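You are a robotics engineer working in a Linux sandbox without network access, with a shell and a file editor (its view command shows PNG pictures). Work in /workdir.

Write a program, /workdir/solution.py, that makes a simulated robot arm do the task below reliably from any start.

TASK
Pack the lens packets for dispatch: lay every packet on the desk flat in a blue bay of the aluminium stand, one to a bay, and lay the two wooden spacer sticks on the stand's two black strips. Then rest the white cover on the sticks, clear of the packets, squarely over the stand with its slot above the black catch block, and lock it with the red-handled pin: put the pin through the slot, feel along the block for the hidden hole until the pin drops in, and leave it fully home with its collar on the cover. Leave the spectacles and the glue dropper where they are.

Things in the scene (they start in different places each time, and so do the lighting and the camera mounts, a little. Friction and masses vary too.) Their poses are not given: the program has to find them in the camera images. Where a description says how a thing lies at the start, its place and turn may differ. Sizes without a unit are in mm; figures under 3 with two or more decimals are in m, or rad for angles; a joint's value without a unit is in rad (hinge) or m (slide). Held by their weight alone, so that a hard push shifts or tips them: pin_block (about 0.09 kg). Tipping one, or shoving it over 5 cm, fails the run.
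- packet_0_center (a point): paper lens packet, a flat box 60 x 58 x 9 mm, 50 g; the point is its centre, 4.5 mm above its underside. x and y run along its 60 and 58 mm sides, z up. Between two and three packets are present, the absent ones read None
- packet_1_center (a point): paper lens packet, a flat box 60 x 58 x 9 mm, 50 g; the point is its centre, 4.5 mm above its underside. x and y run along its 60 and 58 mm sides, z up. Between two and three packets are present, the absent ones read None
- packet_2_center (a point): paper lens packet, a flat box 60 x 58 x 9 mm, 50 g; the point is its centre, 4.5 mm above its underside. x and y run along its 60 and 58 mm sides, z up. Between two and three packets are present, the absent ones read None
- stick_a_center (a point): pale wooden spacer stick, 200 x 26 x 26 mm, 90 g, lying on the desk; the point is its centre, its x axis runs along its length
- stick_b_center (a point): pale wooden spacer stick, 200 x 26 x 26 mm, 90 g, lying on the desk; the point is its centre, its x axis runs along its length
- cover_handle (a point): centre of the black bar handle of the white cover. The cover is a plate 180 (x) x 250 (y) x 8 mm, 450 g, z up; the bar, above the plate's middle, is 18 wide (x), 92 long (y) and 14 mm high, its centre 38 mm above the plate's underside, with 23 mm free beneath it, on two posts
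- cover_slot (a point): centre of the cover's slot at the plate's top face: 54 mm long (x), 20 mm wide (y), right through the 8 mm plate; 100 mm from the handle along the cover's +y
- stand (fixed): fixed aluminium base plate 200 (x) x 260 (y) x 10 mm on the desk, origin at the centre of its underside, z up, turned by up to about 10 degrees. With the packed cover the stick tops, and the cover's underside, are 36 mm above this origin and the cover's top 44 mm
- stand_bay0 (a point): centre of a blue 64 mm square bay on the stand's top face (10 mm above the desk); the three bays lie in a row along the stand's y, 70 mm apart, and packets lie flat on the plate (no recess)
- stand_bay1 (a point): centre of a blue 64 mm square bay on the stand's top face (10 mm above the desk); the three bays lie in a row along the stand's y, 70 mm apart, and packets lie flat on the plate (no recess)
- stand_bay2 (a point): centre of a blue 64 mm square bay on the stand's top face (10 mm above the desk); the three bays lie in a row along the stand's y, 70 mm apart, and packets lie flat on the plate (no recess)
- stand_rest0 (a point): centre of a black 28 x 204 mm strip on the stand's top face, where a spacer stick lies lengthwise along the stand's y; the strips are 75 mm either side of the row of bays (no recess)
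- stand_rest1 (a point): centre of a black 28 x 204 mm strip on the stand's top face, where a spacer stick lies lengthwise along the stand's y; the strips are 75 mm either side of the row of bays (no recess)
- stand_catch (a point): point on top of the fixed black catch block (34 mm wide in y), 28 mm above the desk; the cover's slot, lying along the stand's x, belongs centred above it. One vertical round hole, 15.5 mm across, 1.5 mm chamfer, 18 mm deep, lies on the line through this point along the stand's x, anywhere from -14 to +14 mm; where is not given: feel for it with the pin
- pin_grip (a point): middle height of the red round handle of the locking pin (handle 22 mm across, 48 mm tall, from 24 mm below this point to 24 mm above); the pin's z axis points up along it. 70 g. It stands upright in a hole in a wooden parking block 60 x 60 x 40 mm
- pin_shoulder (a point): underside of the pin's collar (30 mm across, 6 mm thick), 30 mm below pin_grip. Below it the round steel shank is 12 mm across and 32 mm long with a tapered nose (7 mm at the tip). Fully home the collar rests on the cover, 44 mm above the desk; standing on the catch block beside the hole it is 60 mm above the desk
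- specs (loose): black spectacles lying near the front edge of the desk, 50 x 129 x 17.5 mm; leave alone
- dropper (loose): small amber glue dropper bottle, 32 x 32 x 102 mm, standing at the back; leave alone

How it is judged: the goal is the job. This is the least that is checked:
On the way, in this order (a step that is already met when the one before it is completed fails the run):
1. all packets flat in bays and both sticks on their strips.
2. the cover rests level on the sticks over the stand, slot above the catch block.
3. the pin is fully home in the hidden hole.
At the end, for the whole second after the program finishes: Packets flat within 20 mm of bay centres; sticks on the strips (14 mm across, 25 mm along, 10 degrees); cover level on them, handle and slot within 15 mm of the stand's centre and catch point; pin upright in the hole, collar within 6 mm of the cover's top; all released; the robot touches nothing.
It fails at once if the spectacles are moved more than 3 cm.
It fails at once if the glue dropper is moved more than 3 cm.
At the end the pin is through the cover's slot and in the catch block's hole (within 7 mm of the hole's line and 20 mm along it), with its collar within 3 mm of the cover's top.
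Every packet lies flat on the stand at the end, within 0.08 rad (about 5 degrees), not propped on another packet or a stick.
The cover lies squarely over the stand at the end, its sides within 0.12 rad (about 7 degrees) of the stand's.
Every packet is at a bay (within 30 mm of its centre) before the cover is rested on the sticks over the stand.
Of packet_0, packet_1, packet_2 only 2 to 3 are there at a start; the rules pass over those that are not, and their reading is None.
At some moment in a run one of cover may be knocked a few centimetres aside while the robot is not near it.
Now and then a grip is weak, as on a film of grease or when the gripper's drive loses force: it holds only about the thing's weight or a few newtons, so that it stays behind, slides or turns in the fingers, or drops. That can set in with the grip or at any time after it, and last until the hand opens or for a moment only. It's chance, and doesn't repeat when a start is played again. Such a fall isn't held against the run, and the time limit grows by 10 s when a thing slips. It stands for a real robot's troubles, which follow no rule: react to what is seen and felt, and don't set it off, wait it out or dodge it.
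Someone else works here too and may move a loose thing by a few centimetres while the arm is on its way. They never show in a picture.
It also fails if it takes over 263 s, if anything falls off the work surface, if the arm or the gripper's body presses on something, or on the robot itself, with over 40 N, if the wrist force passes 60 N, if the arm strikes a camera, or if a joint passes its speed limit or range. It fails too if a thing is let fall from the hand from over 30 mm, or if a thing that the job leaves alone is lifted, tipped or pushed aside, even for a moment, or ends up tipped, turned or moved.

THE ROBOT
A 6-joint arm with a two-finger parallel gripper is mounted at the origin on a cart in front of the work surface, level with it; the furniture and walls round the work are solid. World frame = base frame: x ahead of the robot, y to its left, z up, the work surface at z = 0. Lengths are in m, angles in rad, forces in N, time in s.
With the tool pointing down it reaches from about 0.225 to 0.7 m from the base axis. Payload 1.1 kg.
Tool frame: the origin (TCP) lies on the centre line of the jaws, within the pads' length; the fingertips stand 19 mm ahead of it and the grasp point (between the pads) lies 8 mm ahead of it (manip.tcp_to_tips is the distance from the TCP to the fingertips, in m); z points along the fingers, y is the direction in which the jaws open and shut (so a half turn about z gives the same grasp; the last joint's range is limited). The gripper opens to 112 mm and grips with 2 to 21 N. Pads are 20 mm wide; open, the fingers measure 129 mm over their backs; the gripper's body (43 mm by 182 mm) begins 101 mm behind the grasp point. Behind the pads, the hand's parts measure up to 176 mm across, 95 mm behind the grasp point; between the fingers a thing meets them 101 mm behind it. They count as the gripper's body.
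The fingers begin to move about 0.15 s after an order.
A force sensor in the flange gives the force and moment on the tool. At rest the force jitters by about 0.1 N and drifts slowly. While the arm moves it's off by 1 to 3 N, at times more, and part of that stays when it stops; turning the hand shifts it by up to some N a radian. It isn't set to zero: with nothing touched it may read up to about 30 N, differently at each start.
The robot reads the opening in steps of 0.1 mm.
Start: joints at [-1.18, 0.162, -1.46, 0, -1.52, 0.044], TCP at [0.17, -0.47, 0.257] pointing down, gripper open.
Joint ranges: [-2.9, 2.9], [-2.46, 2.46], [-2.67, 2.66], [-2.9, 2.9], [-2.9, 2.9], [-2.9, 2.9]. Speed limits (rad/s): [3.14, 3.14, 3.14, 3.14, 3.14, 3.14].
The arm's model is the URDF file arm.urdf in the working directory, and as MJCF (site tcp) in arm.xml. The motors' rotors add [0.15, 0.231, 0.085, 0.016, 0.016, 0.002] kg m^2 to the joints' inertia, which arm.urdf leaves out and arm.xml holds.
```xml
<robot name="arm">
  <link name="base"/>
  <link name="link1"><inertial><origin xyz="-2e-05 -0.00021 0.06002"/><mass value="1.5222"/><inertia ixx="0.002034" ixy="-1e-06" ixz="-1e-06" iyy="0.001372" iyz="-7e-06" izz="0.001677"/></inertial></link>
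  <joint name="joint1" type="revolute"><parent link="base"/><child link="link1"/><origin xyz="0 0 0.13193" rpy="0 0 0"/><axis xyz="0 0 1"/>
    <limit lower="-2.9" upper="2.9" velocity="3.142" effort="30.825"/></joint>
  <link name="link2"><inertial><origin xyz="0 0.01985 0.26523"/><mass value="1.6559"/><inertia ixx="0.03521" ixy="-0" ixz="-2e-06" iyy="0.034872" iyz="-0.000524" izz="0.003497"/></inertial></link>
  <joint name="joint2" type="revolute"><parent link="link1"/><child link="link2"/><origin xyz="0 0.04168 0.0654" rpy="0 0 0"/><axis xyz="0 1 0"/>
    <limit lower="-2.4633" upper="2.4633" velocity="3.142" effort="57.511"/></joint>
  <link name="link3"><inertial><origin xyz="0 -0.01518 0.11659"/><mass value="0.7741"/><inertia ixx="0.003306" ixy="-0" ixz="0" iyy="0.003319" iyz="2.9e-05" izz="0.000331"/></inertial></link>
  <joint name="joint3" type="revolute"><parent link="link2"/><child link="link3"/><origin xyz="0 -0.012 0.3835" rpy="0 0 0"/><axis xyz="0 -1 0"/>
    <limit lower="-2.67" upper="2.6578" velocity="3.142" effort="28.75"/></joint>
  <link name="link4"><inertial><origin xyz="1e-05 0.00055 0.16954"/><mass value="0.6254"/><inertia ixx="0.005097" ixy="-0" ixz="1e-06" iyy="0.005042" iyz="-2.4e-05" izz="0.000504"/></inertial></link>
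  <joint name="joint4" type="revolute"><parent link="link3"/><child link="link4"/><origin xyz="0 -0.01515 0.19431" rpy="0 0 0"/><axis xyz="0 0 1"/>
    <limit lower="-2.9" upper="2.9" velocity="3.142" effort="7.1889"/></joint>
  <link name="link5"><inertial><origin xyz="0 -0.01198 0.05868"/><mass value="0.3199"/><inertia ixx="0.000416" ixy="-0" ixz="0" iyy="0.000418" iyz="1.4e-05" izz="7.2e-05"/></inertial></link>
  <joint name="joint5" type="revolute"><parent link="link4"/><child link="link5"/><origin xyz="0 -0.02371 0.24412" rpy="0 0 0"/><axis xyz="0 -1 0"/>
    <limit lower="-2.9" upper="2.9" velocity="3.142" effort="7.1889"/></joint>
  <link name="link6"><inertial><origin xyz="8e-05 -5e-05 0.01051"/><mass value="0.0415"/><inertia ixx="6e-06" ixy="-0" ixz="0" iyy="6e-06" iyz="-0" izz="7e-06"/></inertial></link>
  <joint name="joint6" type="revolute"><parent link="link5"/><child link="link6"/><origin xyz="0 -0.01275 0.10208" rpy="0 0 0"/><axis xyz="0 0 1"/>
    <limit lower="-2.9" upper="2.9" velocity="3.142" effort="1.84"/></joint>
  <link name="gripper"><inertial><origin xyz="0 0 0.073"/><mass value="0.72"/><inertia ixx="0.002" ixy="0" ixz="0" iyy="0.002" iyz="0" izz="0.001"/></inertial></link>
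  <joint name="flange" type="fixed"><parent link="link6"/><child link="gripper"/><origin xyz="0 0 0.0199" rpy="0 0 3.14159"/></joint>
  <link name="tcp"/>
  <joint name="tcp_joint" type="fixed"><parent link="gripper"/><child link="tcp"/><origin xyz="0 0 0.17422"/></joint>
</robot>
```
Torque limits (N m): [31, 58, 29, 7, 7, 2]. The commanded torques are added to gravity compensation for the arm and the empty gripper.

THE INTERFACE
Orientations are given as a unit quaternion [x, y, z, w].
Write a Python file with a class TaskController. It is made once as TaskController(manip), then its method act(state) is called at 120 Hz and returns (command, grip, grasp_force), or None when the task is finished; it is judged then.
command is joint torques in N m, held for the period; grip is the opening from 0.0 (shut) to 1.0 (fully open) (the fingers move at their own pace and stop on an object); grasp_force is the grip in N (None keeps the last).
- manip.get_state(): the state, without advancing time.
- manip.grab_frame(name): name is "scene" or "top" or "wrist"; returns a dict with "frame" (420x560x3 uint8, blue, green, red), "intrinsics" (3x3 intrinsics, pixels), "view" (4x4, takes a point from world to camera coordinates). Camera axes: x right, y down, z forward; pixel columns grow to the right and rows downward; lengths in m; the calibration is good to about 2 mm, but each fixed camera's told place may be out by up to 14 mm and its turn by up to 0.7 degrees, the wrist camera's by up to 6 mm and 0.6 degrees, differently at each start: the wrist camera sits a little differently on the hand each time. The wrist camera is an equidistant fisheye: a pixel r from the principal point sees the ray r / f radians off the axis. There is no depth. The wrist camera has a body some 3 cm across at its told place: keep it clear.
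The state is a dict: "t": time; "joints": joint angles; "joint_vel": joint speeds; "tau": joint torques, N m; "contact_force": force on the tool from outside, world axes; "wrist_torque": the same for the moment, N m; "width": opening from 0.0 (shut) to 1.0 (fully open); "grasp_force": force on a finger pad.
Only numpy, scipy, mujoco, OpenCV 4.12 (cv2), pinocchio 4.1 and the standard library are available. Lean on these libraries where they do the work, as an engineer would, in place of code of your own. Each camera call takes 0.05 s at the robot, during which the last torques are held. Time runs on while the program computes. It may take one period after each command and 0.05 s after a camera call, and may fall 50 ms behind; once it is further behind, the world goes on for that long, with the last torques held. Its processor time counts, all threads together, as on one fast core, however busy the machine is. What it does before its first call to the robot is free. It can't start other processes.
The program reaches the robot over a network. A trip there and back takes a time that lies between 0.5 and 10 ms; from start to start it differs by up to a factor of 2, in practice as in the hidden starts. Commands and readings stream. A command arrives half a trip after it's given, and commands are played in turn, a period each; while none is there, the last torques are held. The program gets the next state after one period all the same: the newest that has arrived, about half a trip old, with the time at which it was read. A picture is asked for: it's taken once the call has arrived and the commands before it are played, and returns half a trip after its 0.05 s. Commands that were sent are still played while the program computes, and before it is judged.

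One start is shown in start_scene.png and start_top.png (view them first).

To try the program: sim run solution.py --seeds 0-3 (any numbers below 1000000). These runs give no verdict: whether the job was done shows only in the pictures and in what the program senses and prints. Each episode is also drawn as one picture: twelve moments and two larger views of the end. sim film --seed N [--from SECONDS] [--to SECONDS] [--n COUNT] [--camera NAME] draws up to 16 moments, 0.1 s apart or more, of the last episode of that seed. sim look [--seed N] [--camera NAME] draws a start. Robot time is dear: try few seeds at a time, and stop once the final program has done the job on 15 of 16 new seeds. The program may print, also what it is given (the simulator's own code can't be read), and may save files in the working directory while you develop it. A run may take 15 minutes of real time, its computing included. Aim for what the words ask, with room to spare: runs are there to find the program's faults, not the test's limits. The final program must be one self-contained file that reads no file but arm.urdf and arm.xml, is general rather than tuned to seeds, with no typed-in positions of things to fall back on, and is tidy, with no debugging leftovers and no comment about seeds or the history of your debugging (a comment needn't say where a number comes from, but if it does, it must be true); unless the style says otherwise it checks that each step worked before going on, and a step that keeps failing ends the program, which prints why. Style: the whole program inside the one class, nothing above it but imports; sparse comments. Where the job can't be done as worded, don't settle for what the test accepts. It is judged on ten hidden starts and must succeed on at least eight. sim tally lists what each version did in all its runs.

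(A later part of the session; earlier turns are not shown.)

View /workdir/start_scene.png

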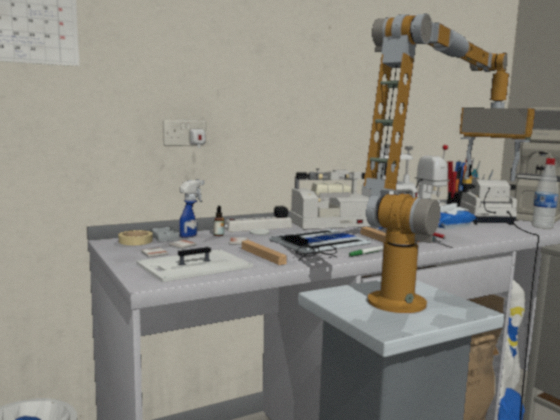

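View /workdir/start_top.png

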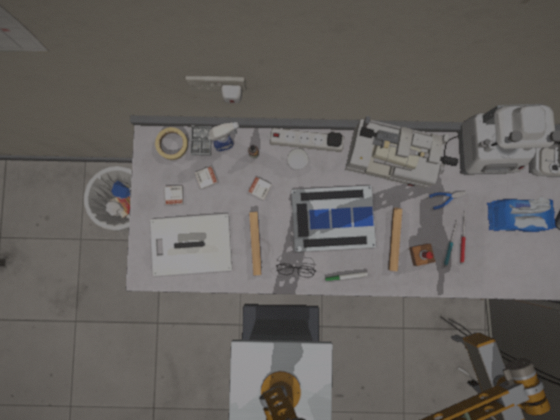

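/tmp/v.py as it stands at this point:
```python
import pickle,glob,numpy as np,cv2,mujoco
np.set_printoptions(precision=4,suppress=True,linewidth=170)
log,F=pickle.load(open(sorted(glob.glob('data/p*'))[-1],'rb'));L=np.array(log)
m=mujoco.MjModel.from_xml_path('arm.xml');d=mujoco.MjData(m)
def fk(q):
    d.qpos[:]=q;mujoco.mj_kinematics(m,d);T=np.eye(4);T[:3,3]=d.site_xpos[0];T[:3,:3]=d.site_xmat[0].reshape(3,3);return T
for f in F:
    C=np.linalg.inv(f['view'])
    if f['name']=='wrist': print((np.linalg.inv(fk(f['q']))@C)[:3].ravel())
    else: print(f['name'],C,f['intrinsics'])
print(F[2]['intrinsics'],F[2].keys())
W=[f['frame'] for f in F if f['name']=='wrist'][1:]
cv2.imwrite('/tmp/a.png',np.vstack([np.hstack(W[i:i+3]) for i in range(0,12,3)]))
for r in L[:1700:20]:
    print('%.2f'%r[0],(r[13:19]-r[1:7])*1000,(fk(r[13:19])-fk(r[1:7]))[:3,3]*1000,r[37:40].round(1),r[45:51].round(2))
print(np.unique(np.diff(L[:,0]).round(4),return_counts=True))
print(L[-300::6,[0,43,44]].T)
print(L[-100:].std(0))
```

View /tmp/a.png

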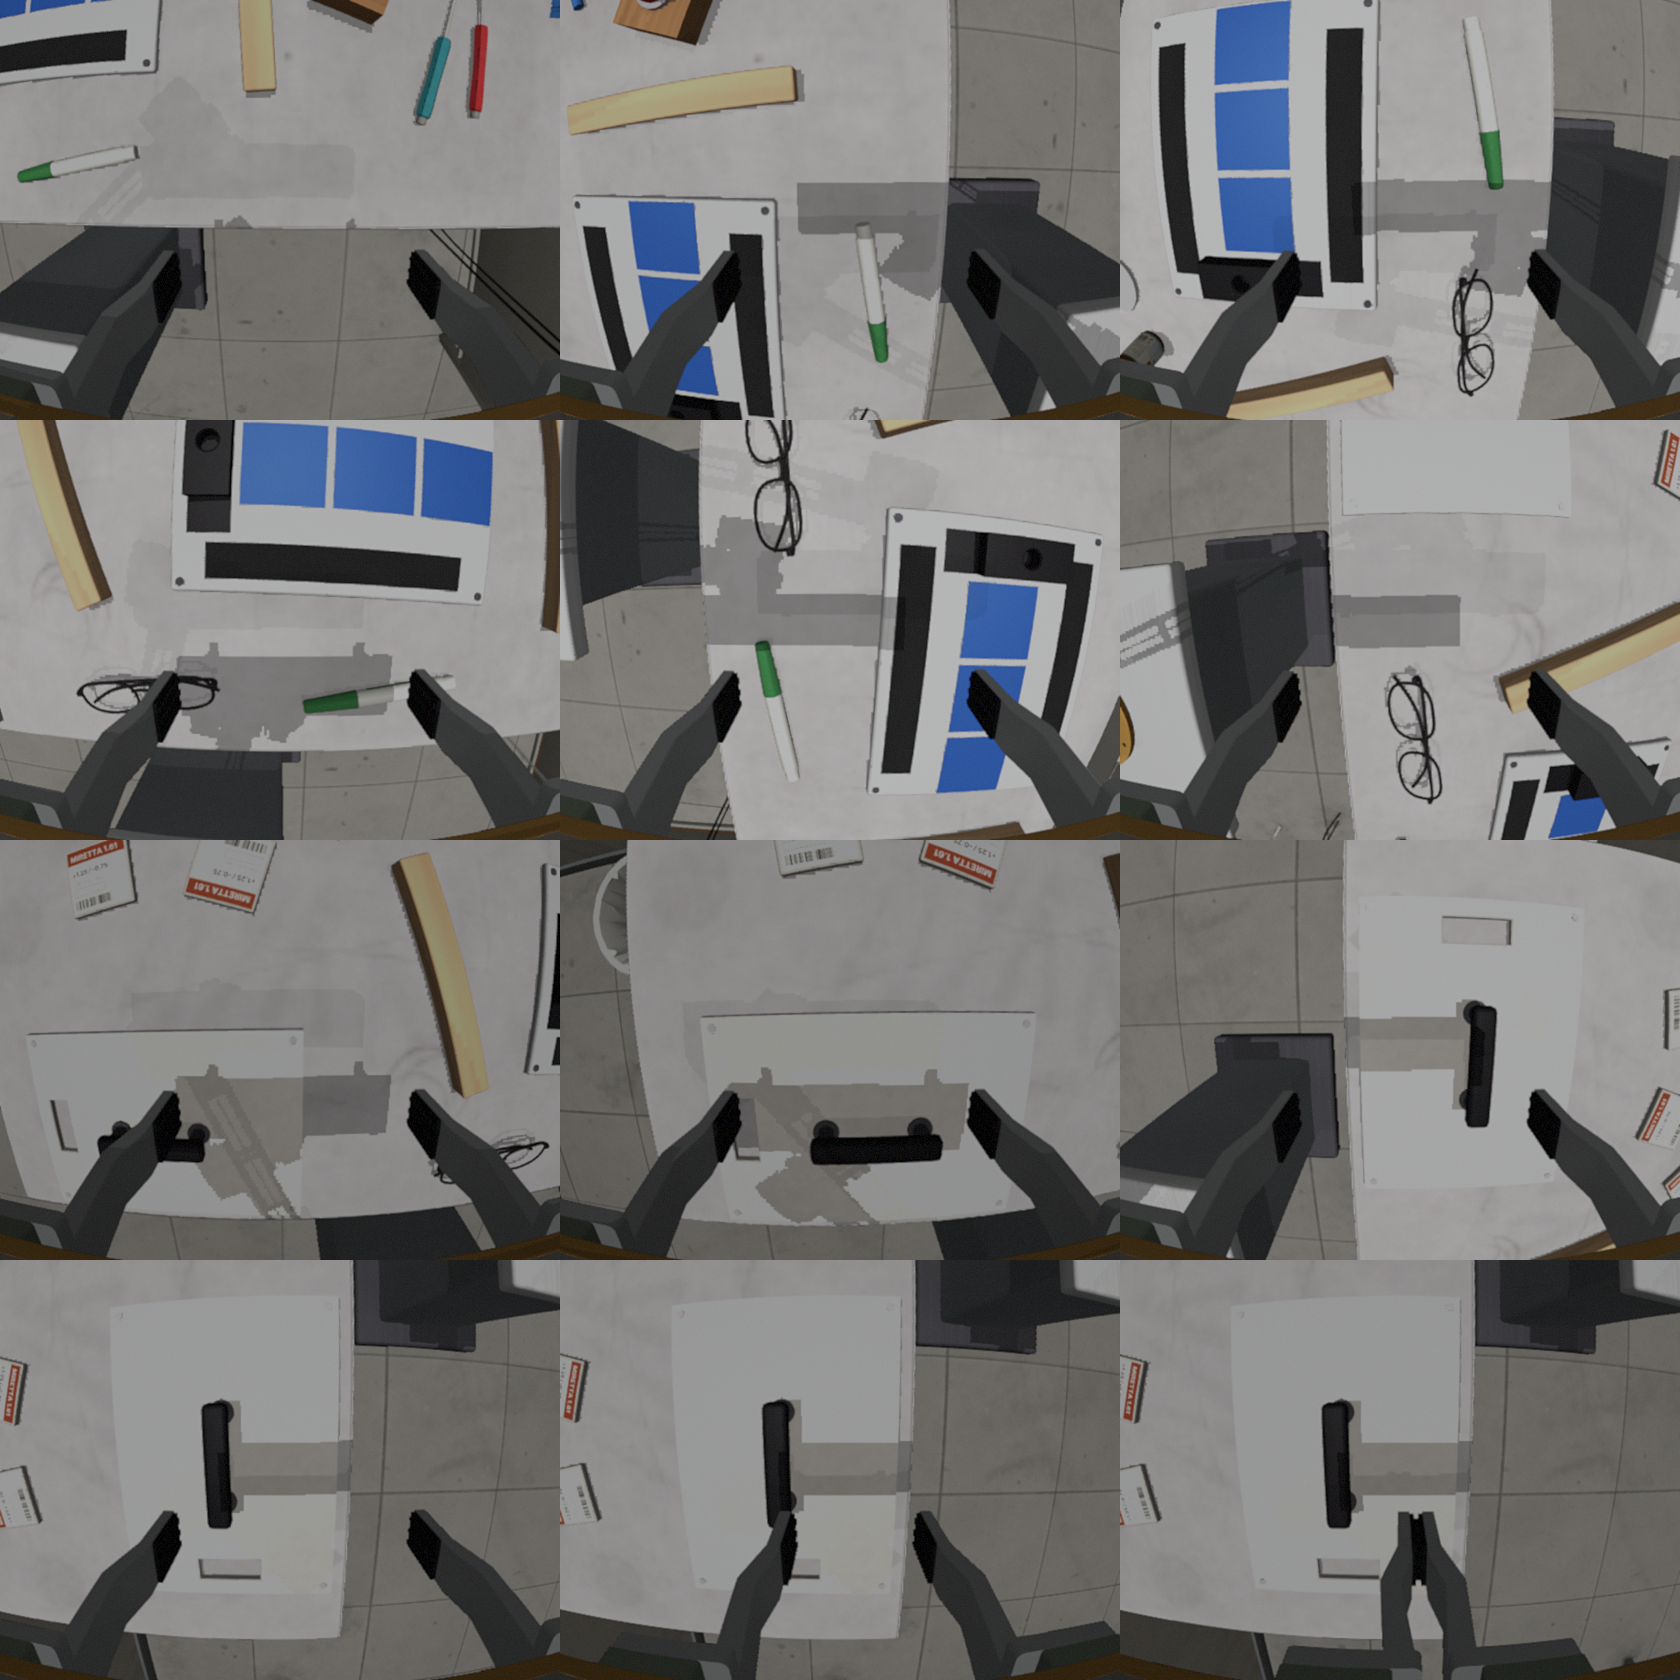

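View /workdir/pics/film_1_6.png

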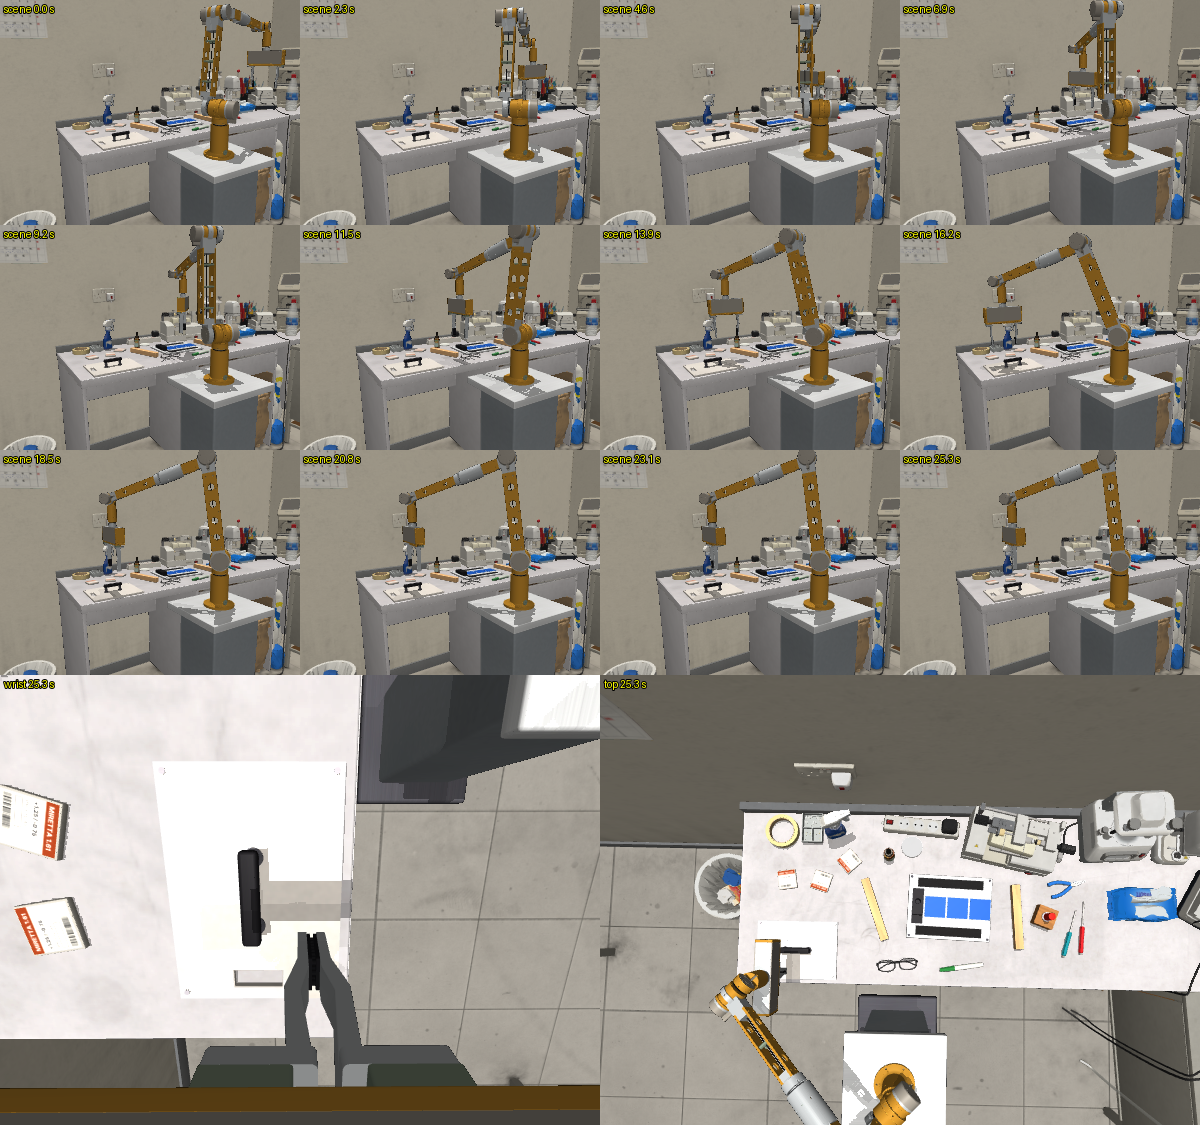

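```bash
cd /workdir; cat > dev/c.py <<'EOF'
import pickle,glob,numpy as np,cv2,mujoco
np.set_printoptions(precision=4,suppress=True,linewidth=170)
m=mujoco.MjModel.from_xml_path('/workdir/arm.xml');d=mujoco.MjData(m)
def fk(q):
    d.qpos[:]=q;mujoco.mj_kinematics(m,d);T=np.eye(4);T[:3,3]=d.site_xpos[0];T[:3,:3]=d.site_xmat[0].reshape(3,3);return T
def ortho(f,c,half,z,res):
    xs=np.arange(c[0]+half[0],c[0]-half[0],-res);ys=np.arange(c[1]+half[1],c[1]-half[1],-res)
    Y,X=np.meshgrid(ys,xs);P=np.stack([X,Y,X*0+z],-1)@f['view'][:3,:3].T+f['view'][:3,3];K=f['intrinsics']
    r=np.hypot(P[...,0],P[...,1]);k=np.arctan2(r,P[...,2])/r if f['name']=='wrist' else 1/P[...,2]
    return cv2.remap(f['frame'],(P[...,0]*k*K[0,0]+K[0,2]).astype('f4'),(P[...,1]*k*K[1,1]+K[1,2]).astype('f4'),cv2.INTER_CUBIC)
EOF
cat > /tmp/v.py <<'EOF'
import sys;sys.path.insert(0,'dev')
from c import *
from scipy.signal import savgol_filter
log,F=pickle.load(open(sorted(glob.glob('data/p*'))[-1],'rb'));L=np.array(log)
q=L[:,1:7];v=L[:,7:13];tau=L[:,25:31];tm=L[:,31:37]
a=savgol_filter(v,11,2,deriv=1,delta=1/120,axis=0)
G=[];N=[]
for i in range(len(L)):
    d.qpos[:]=q[i];d.qvel[:]=0;mujoco.mj_forward(m,d);g=d.qfrc_bias.copy();d.qvel[:]=v[i];mujoco.mj_forward(m,d);x=np.zeros(6);mujoco.mj_mulM(m,d,x,a[i]);G.append(g);N.append(x+d.qfrc_bias-g)
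G=np.array(G);N=np.array(N)
for k in range(5): print('lag',k,(tm[10:]-G[10:]-tau[10-k:len(L)-k]).std(0),(tm[10:]-G[10:]-tau[10-k:len(L)-k]).mean(0))
r=savgol_filter(np.roll(tau,2,0),11,2,axis=0)-N
for j in range(6):
    ok=abs(v[:,j])>.02
    if ok.sum()<20: continue
    A=np.c_[np.sign(v[ok,j]),v[ok,j],np.ones(ok.sum()),np.sign(v[ok,j])*abs(G[ok,j]),N[ok,j]]
    x=np.linalg.lstsq(A,r[ok,j],rcond=None)[0];x2=np.linalg.lstsq(A[:,:3],r[ok,j],rcond=None)[0];print(j,ok.sum(),x,(A@x-r[ok,j]).std(),x2,(A[:,:3]@x2-r[ok,j]).std())
W=[f for f in F if f['name']=='wrist']
cv2.imwrite('/tmp/a.png',np.vstack([np.hstack([ortho(W[i],(.52,-.14),(.15,.2),.01,.0005) for i in k]) for k in ((3,4),(5,2))]))
EOF
python /tmp/v.py
```

View /tmp/a.png

```text
lag 0 [0.1617 0.1753 0.0968 0.015  0.0311 0.1442] [-0.069  -0.009   0.0175 -0.0005 -0.0053 -0.0152]
lag 1 [0.179  0.1687 0.0912 0.0134 0.0315 0.1443] [-0.0691 -0.0085  0.0179 -0.0006 -0.0053 -0.0152]
lag 2 [0.2094 0.1824 0.0992 0.0193 0.0324 0.1443] [-0.0691 -0.0082  0.0183 -0.0006 -0.0054 -0.0152]
lag 3 [0.2349 0.1986 0.1076 0.0243 0.0331 0.1444] [-0.0691 -0.0079  0.0187 -0.0007 -0.0054 -0.0152]
lag 4 [0.2546 0.2193 0.1183 0.0282 0.0345 0.1445] [-0.0691 -0.0076  0.0191 -0.0007 -0.0055 -0.0152]
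0 1018 [0.5701 0.9299 0.0005 0.     0.2071] 0.15404598150906992 [ 0.5767  0.9156 -0.0031] 0.17429226746175802
1 793 [ 1.1628  1.3679 -0.0038  0.0873  0.1682] 0.03548131435410653 [2.0266 1.2034 0.0368] 0.16440246172511314
2 795 [0.7304 0.7281 0.0002 0.0681 0.1771] 0.02636902524788964 [ 1.2435  0.7103 -0.0031] 0.03905174257815889
3 46 [ 1.1855 -2.3287 -0.0103 -2.5466  0.4086] 0.03668190146141772 [ 0.2864 -2.7219  0.007 ] 0.042621532597138995
4 506 [0.1344 0.5961 0.001  0.104  0.1048] 0.015096209113746534 [ 0.1384  0.597  -0.0007] 0.015402522446739722
5 1962 [   0.0362    0.18      0.0005 -518.6868    0.2359] 0.0036686451925130514 [0.0362 0.18   0.0005] 0.004019768799250829
```

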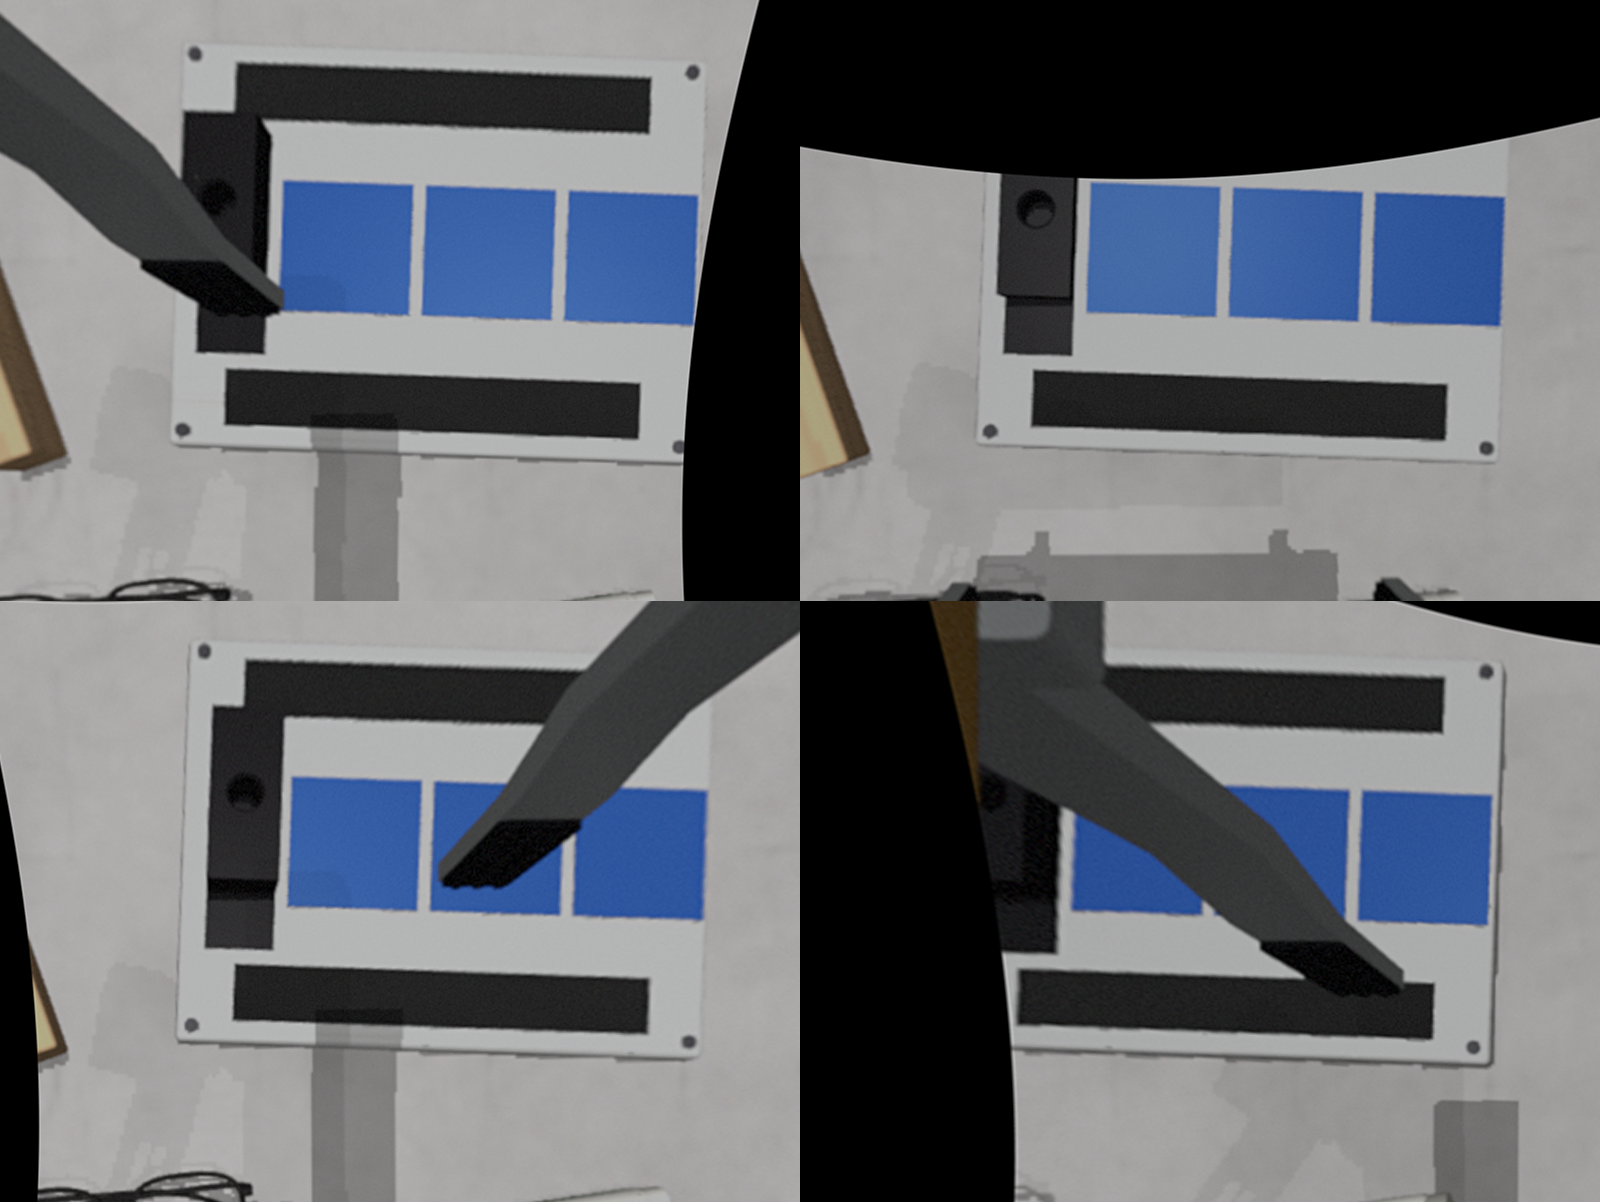

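```bash
cd /workdir; cat > dev/servo.py <<'EOF'
import numpy as np, mujoco, itertools
np.set_printoptions(precision=2,suppress=True,linewidth=170)
def run(fs,delay,KP,KD,KI,comp,lam,v0):
    m=mujoco.MjModel.from_xml_path('arm.xml');m.opt.gravity[:]=0;m.opt.timestep=1/1200;m.opt.integrator=3
    c=mujoco.MjModel.from_xml_path('arm.xml');c.opt.gravity[:]=0;cd=mujoco.MjData(c)
    FC=np.array([.57,2.1,1.25,.18,.135,.036]);FV=np.array([.9,1.3,.72,.6,.6,.18])
    m.dof_frictionloss[:]=FC*fs;m.dof_damping[:]=FV*fs;m.dof_solimp[:,:2]=.999;m.dof_solref[:,0]=.003
    d=mujoco.MjData(m);q0=np.array([0,.2,-1.7,0,-1.24,0]);d.qpos[:]=q0
    dq=np.array([.6,.25,.4,.01,-.15,2]);Q=[np.zeros(6)]*(delay+1);I=np.zeros(6);E=[];V=[];rg=np.random.default_rng(0)
    for k in range(400):
        T=1.5;u=min(k/120/T,1);qd=q0+dq*u**3*(10-15*u+6*u*u);vd=dq*30*u*u*(1-u)**2/T;ad=dq*60*u*(1-u)*(1-2*u)/T/T
        q=d.qpos+rg.normal(0,2e-5,6);v=d.qvel+rg.normal(0,.002,6);cd.qpos[:]=q;cd.qvel[:]=vd;mujoco.mj_forward(c,cd)
        M=np.zeros((6,6))
        for i in range(6): mujoco.mj_mulM(c,cd,M[i],np.eye(6)[i])
        e=qd-q;sp=KP*M@e+np.array([0,0,0,10,10,3.])*e;I+=KI*sp/120;I=np.clip(I,-FC,FC)
        tau=M@(ad+KD*(vd-v))+sp+I+cd.qfrc_bias+FV*vd+comp*FC*np.tanh((vd+lam*e)/v0)
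        Q.append(tau)
        J=np.zeros((3,6));mujoco.mj_jacSite(c,cd,J,None,0);E.append(np.linalg.norm(J@e)*1e3);V.append(abs(d.qvel).max())
        for s in range(10):
            d.qfrc_applied[:]=Q[max(0,len(Q)-1-(delay-s+9)//10)] if delay>s else Q[-1];mujoco.mj_step(m,d)
    return max(E),E[180],E[204],max(E[-80:]),max(V[-80:])
for P in [(400,30,4,.7,10,.02),(550,34,4,.7,10,.02),(550,34,5,.7,20,.02),(700,40,4,.7,10,.02),(450,32,5,.75,15,.02)]:
    print(P)
    for fs in (.7,1,1.4): print('  ',fs,*[np.array(run(fs,dl,*P)) for dl in (3,12,22)])
EOF
python dev/servo.py
```

```text
(400, 30, 4, 0.7, 10, 0.02)
   0.7 [0.41 0.38 0.35 0.14 0.  ] [0.51 0.46 0.4  0.14 0.  ] [0.68 0.57 0.35 0.13 0.  ]
   1 [0.85 0.27 0.25 0.2  0.  ] [0.98 0.35 0.29 0.18 0.  ] [1.15 0.45 0.32 0.14 0.  ]
   1.4 [1.93 0.17 0.17 0.2  0.  ] [2.07 0.23 0.22 0.24 0.  ] [2.24 0.31 0.26 0.28 0.01]
(550, 34, 4, 0.7, 10, 0.02)
   0.7 [0.35 0.29 0.27 0.11 0.  ] [0.45 0.35 0.29 0.12 0.  ] [0.62 0.42 0.28 0.11 0.  ]
   1 [0.67 0.22 0.2  0.15 0.  ] [0.78 0.28 0.23 0.14 0.  ] [0.94 0.35 0.26 0.12 0.  ]
   1.4 [1.47 0.19 0.19 0.21 0.  ] [1.59 0.23 0.22 0.23 0.  ] [1.74 0.3  0.24 0.26 0.01]
(550, 34, 5, 0.7, 20, 0.02)
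   0.7 [0.31 0.24 0.23 0.08 0.  ] [0.42 0.28 0.23 0.08 0.  ] [0.59 0.38 0.19 0.08 0.  ]
   1 [0.63 0.18 0.17 0.09 0.  ] [0.73 0.22 0.2  0.08 0.  ] [0.89 0.3  0.2  0.07 0.  ]
   1.4 [1.43 0.12 0.13 0.14 0.  ] [1.55 0.16 0.16 0.18 0.  ] [1.69 0.22 0.21 0.22 0.01]
(700, 40, 4, 0.7, 10, 0.02)
   0.7 [0.31 0.24 0.21 0.1  0.  ] [0.4  0.27 0.23 0.1  0.  ] [0.56 0.33 0.22 0.1  0.  ]
   1 [0.55 0.19 0.17 0.1  0.  ] [0.63 0.23 0.19 0.11 0.  ] [0.78 0.27 0.22 0.11 0.  ]
   1.4 [1.16 0.19 0.19 0.2  0.  ] [1.25 0.22 0.21 0.22 0.  ] [1.39 0.26 0.24 0.24 0.  ]
(450, 32, 5, 0.75, 15, 0.02)
   0.7 [0.33 0.29 0.28 0.1  0.  ] [0.43 0.35 0.31 0.11 0.  ] [0.61 0.45 0.24 0.1  0.  ]
   1 [0.65 0.21 0.21 0.12 0.  ] [0.76 0.27 0.24 0.12 0.  ] [0.94 0.36 0.27 0.11 0.  ]
   1.4 [1.57 0.13 0.13 0.16 0.  ] [1.7  0.18 0.17 0.2  0.  ] [1.86 0.25 0.21 0.24 0.  ]
```

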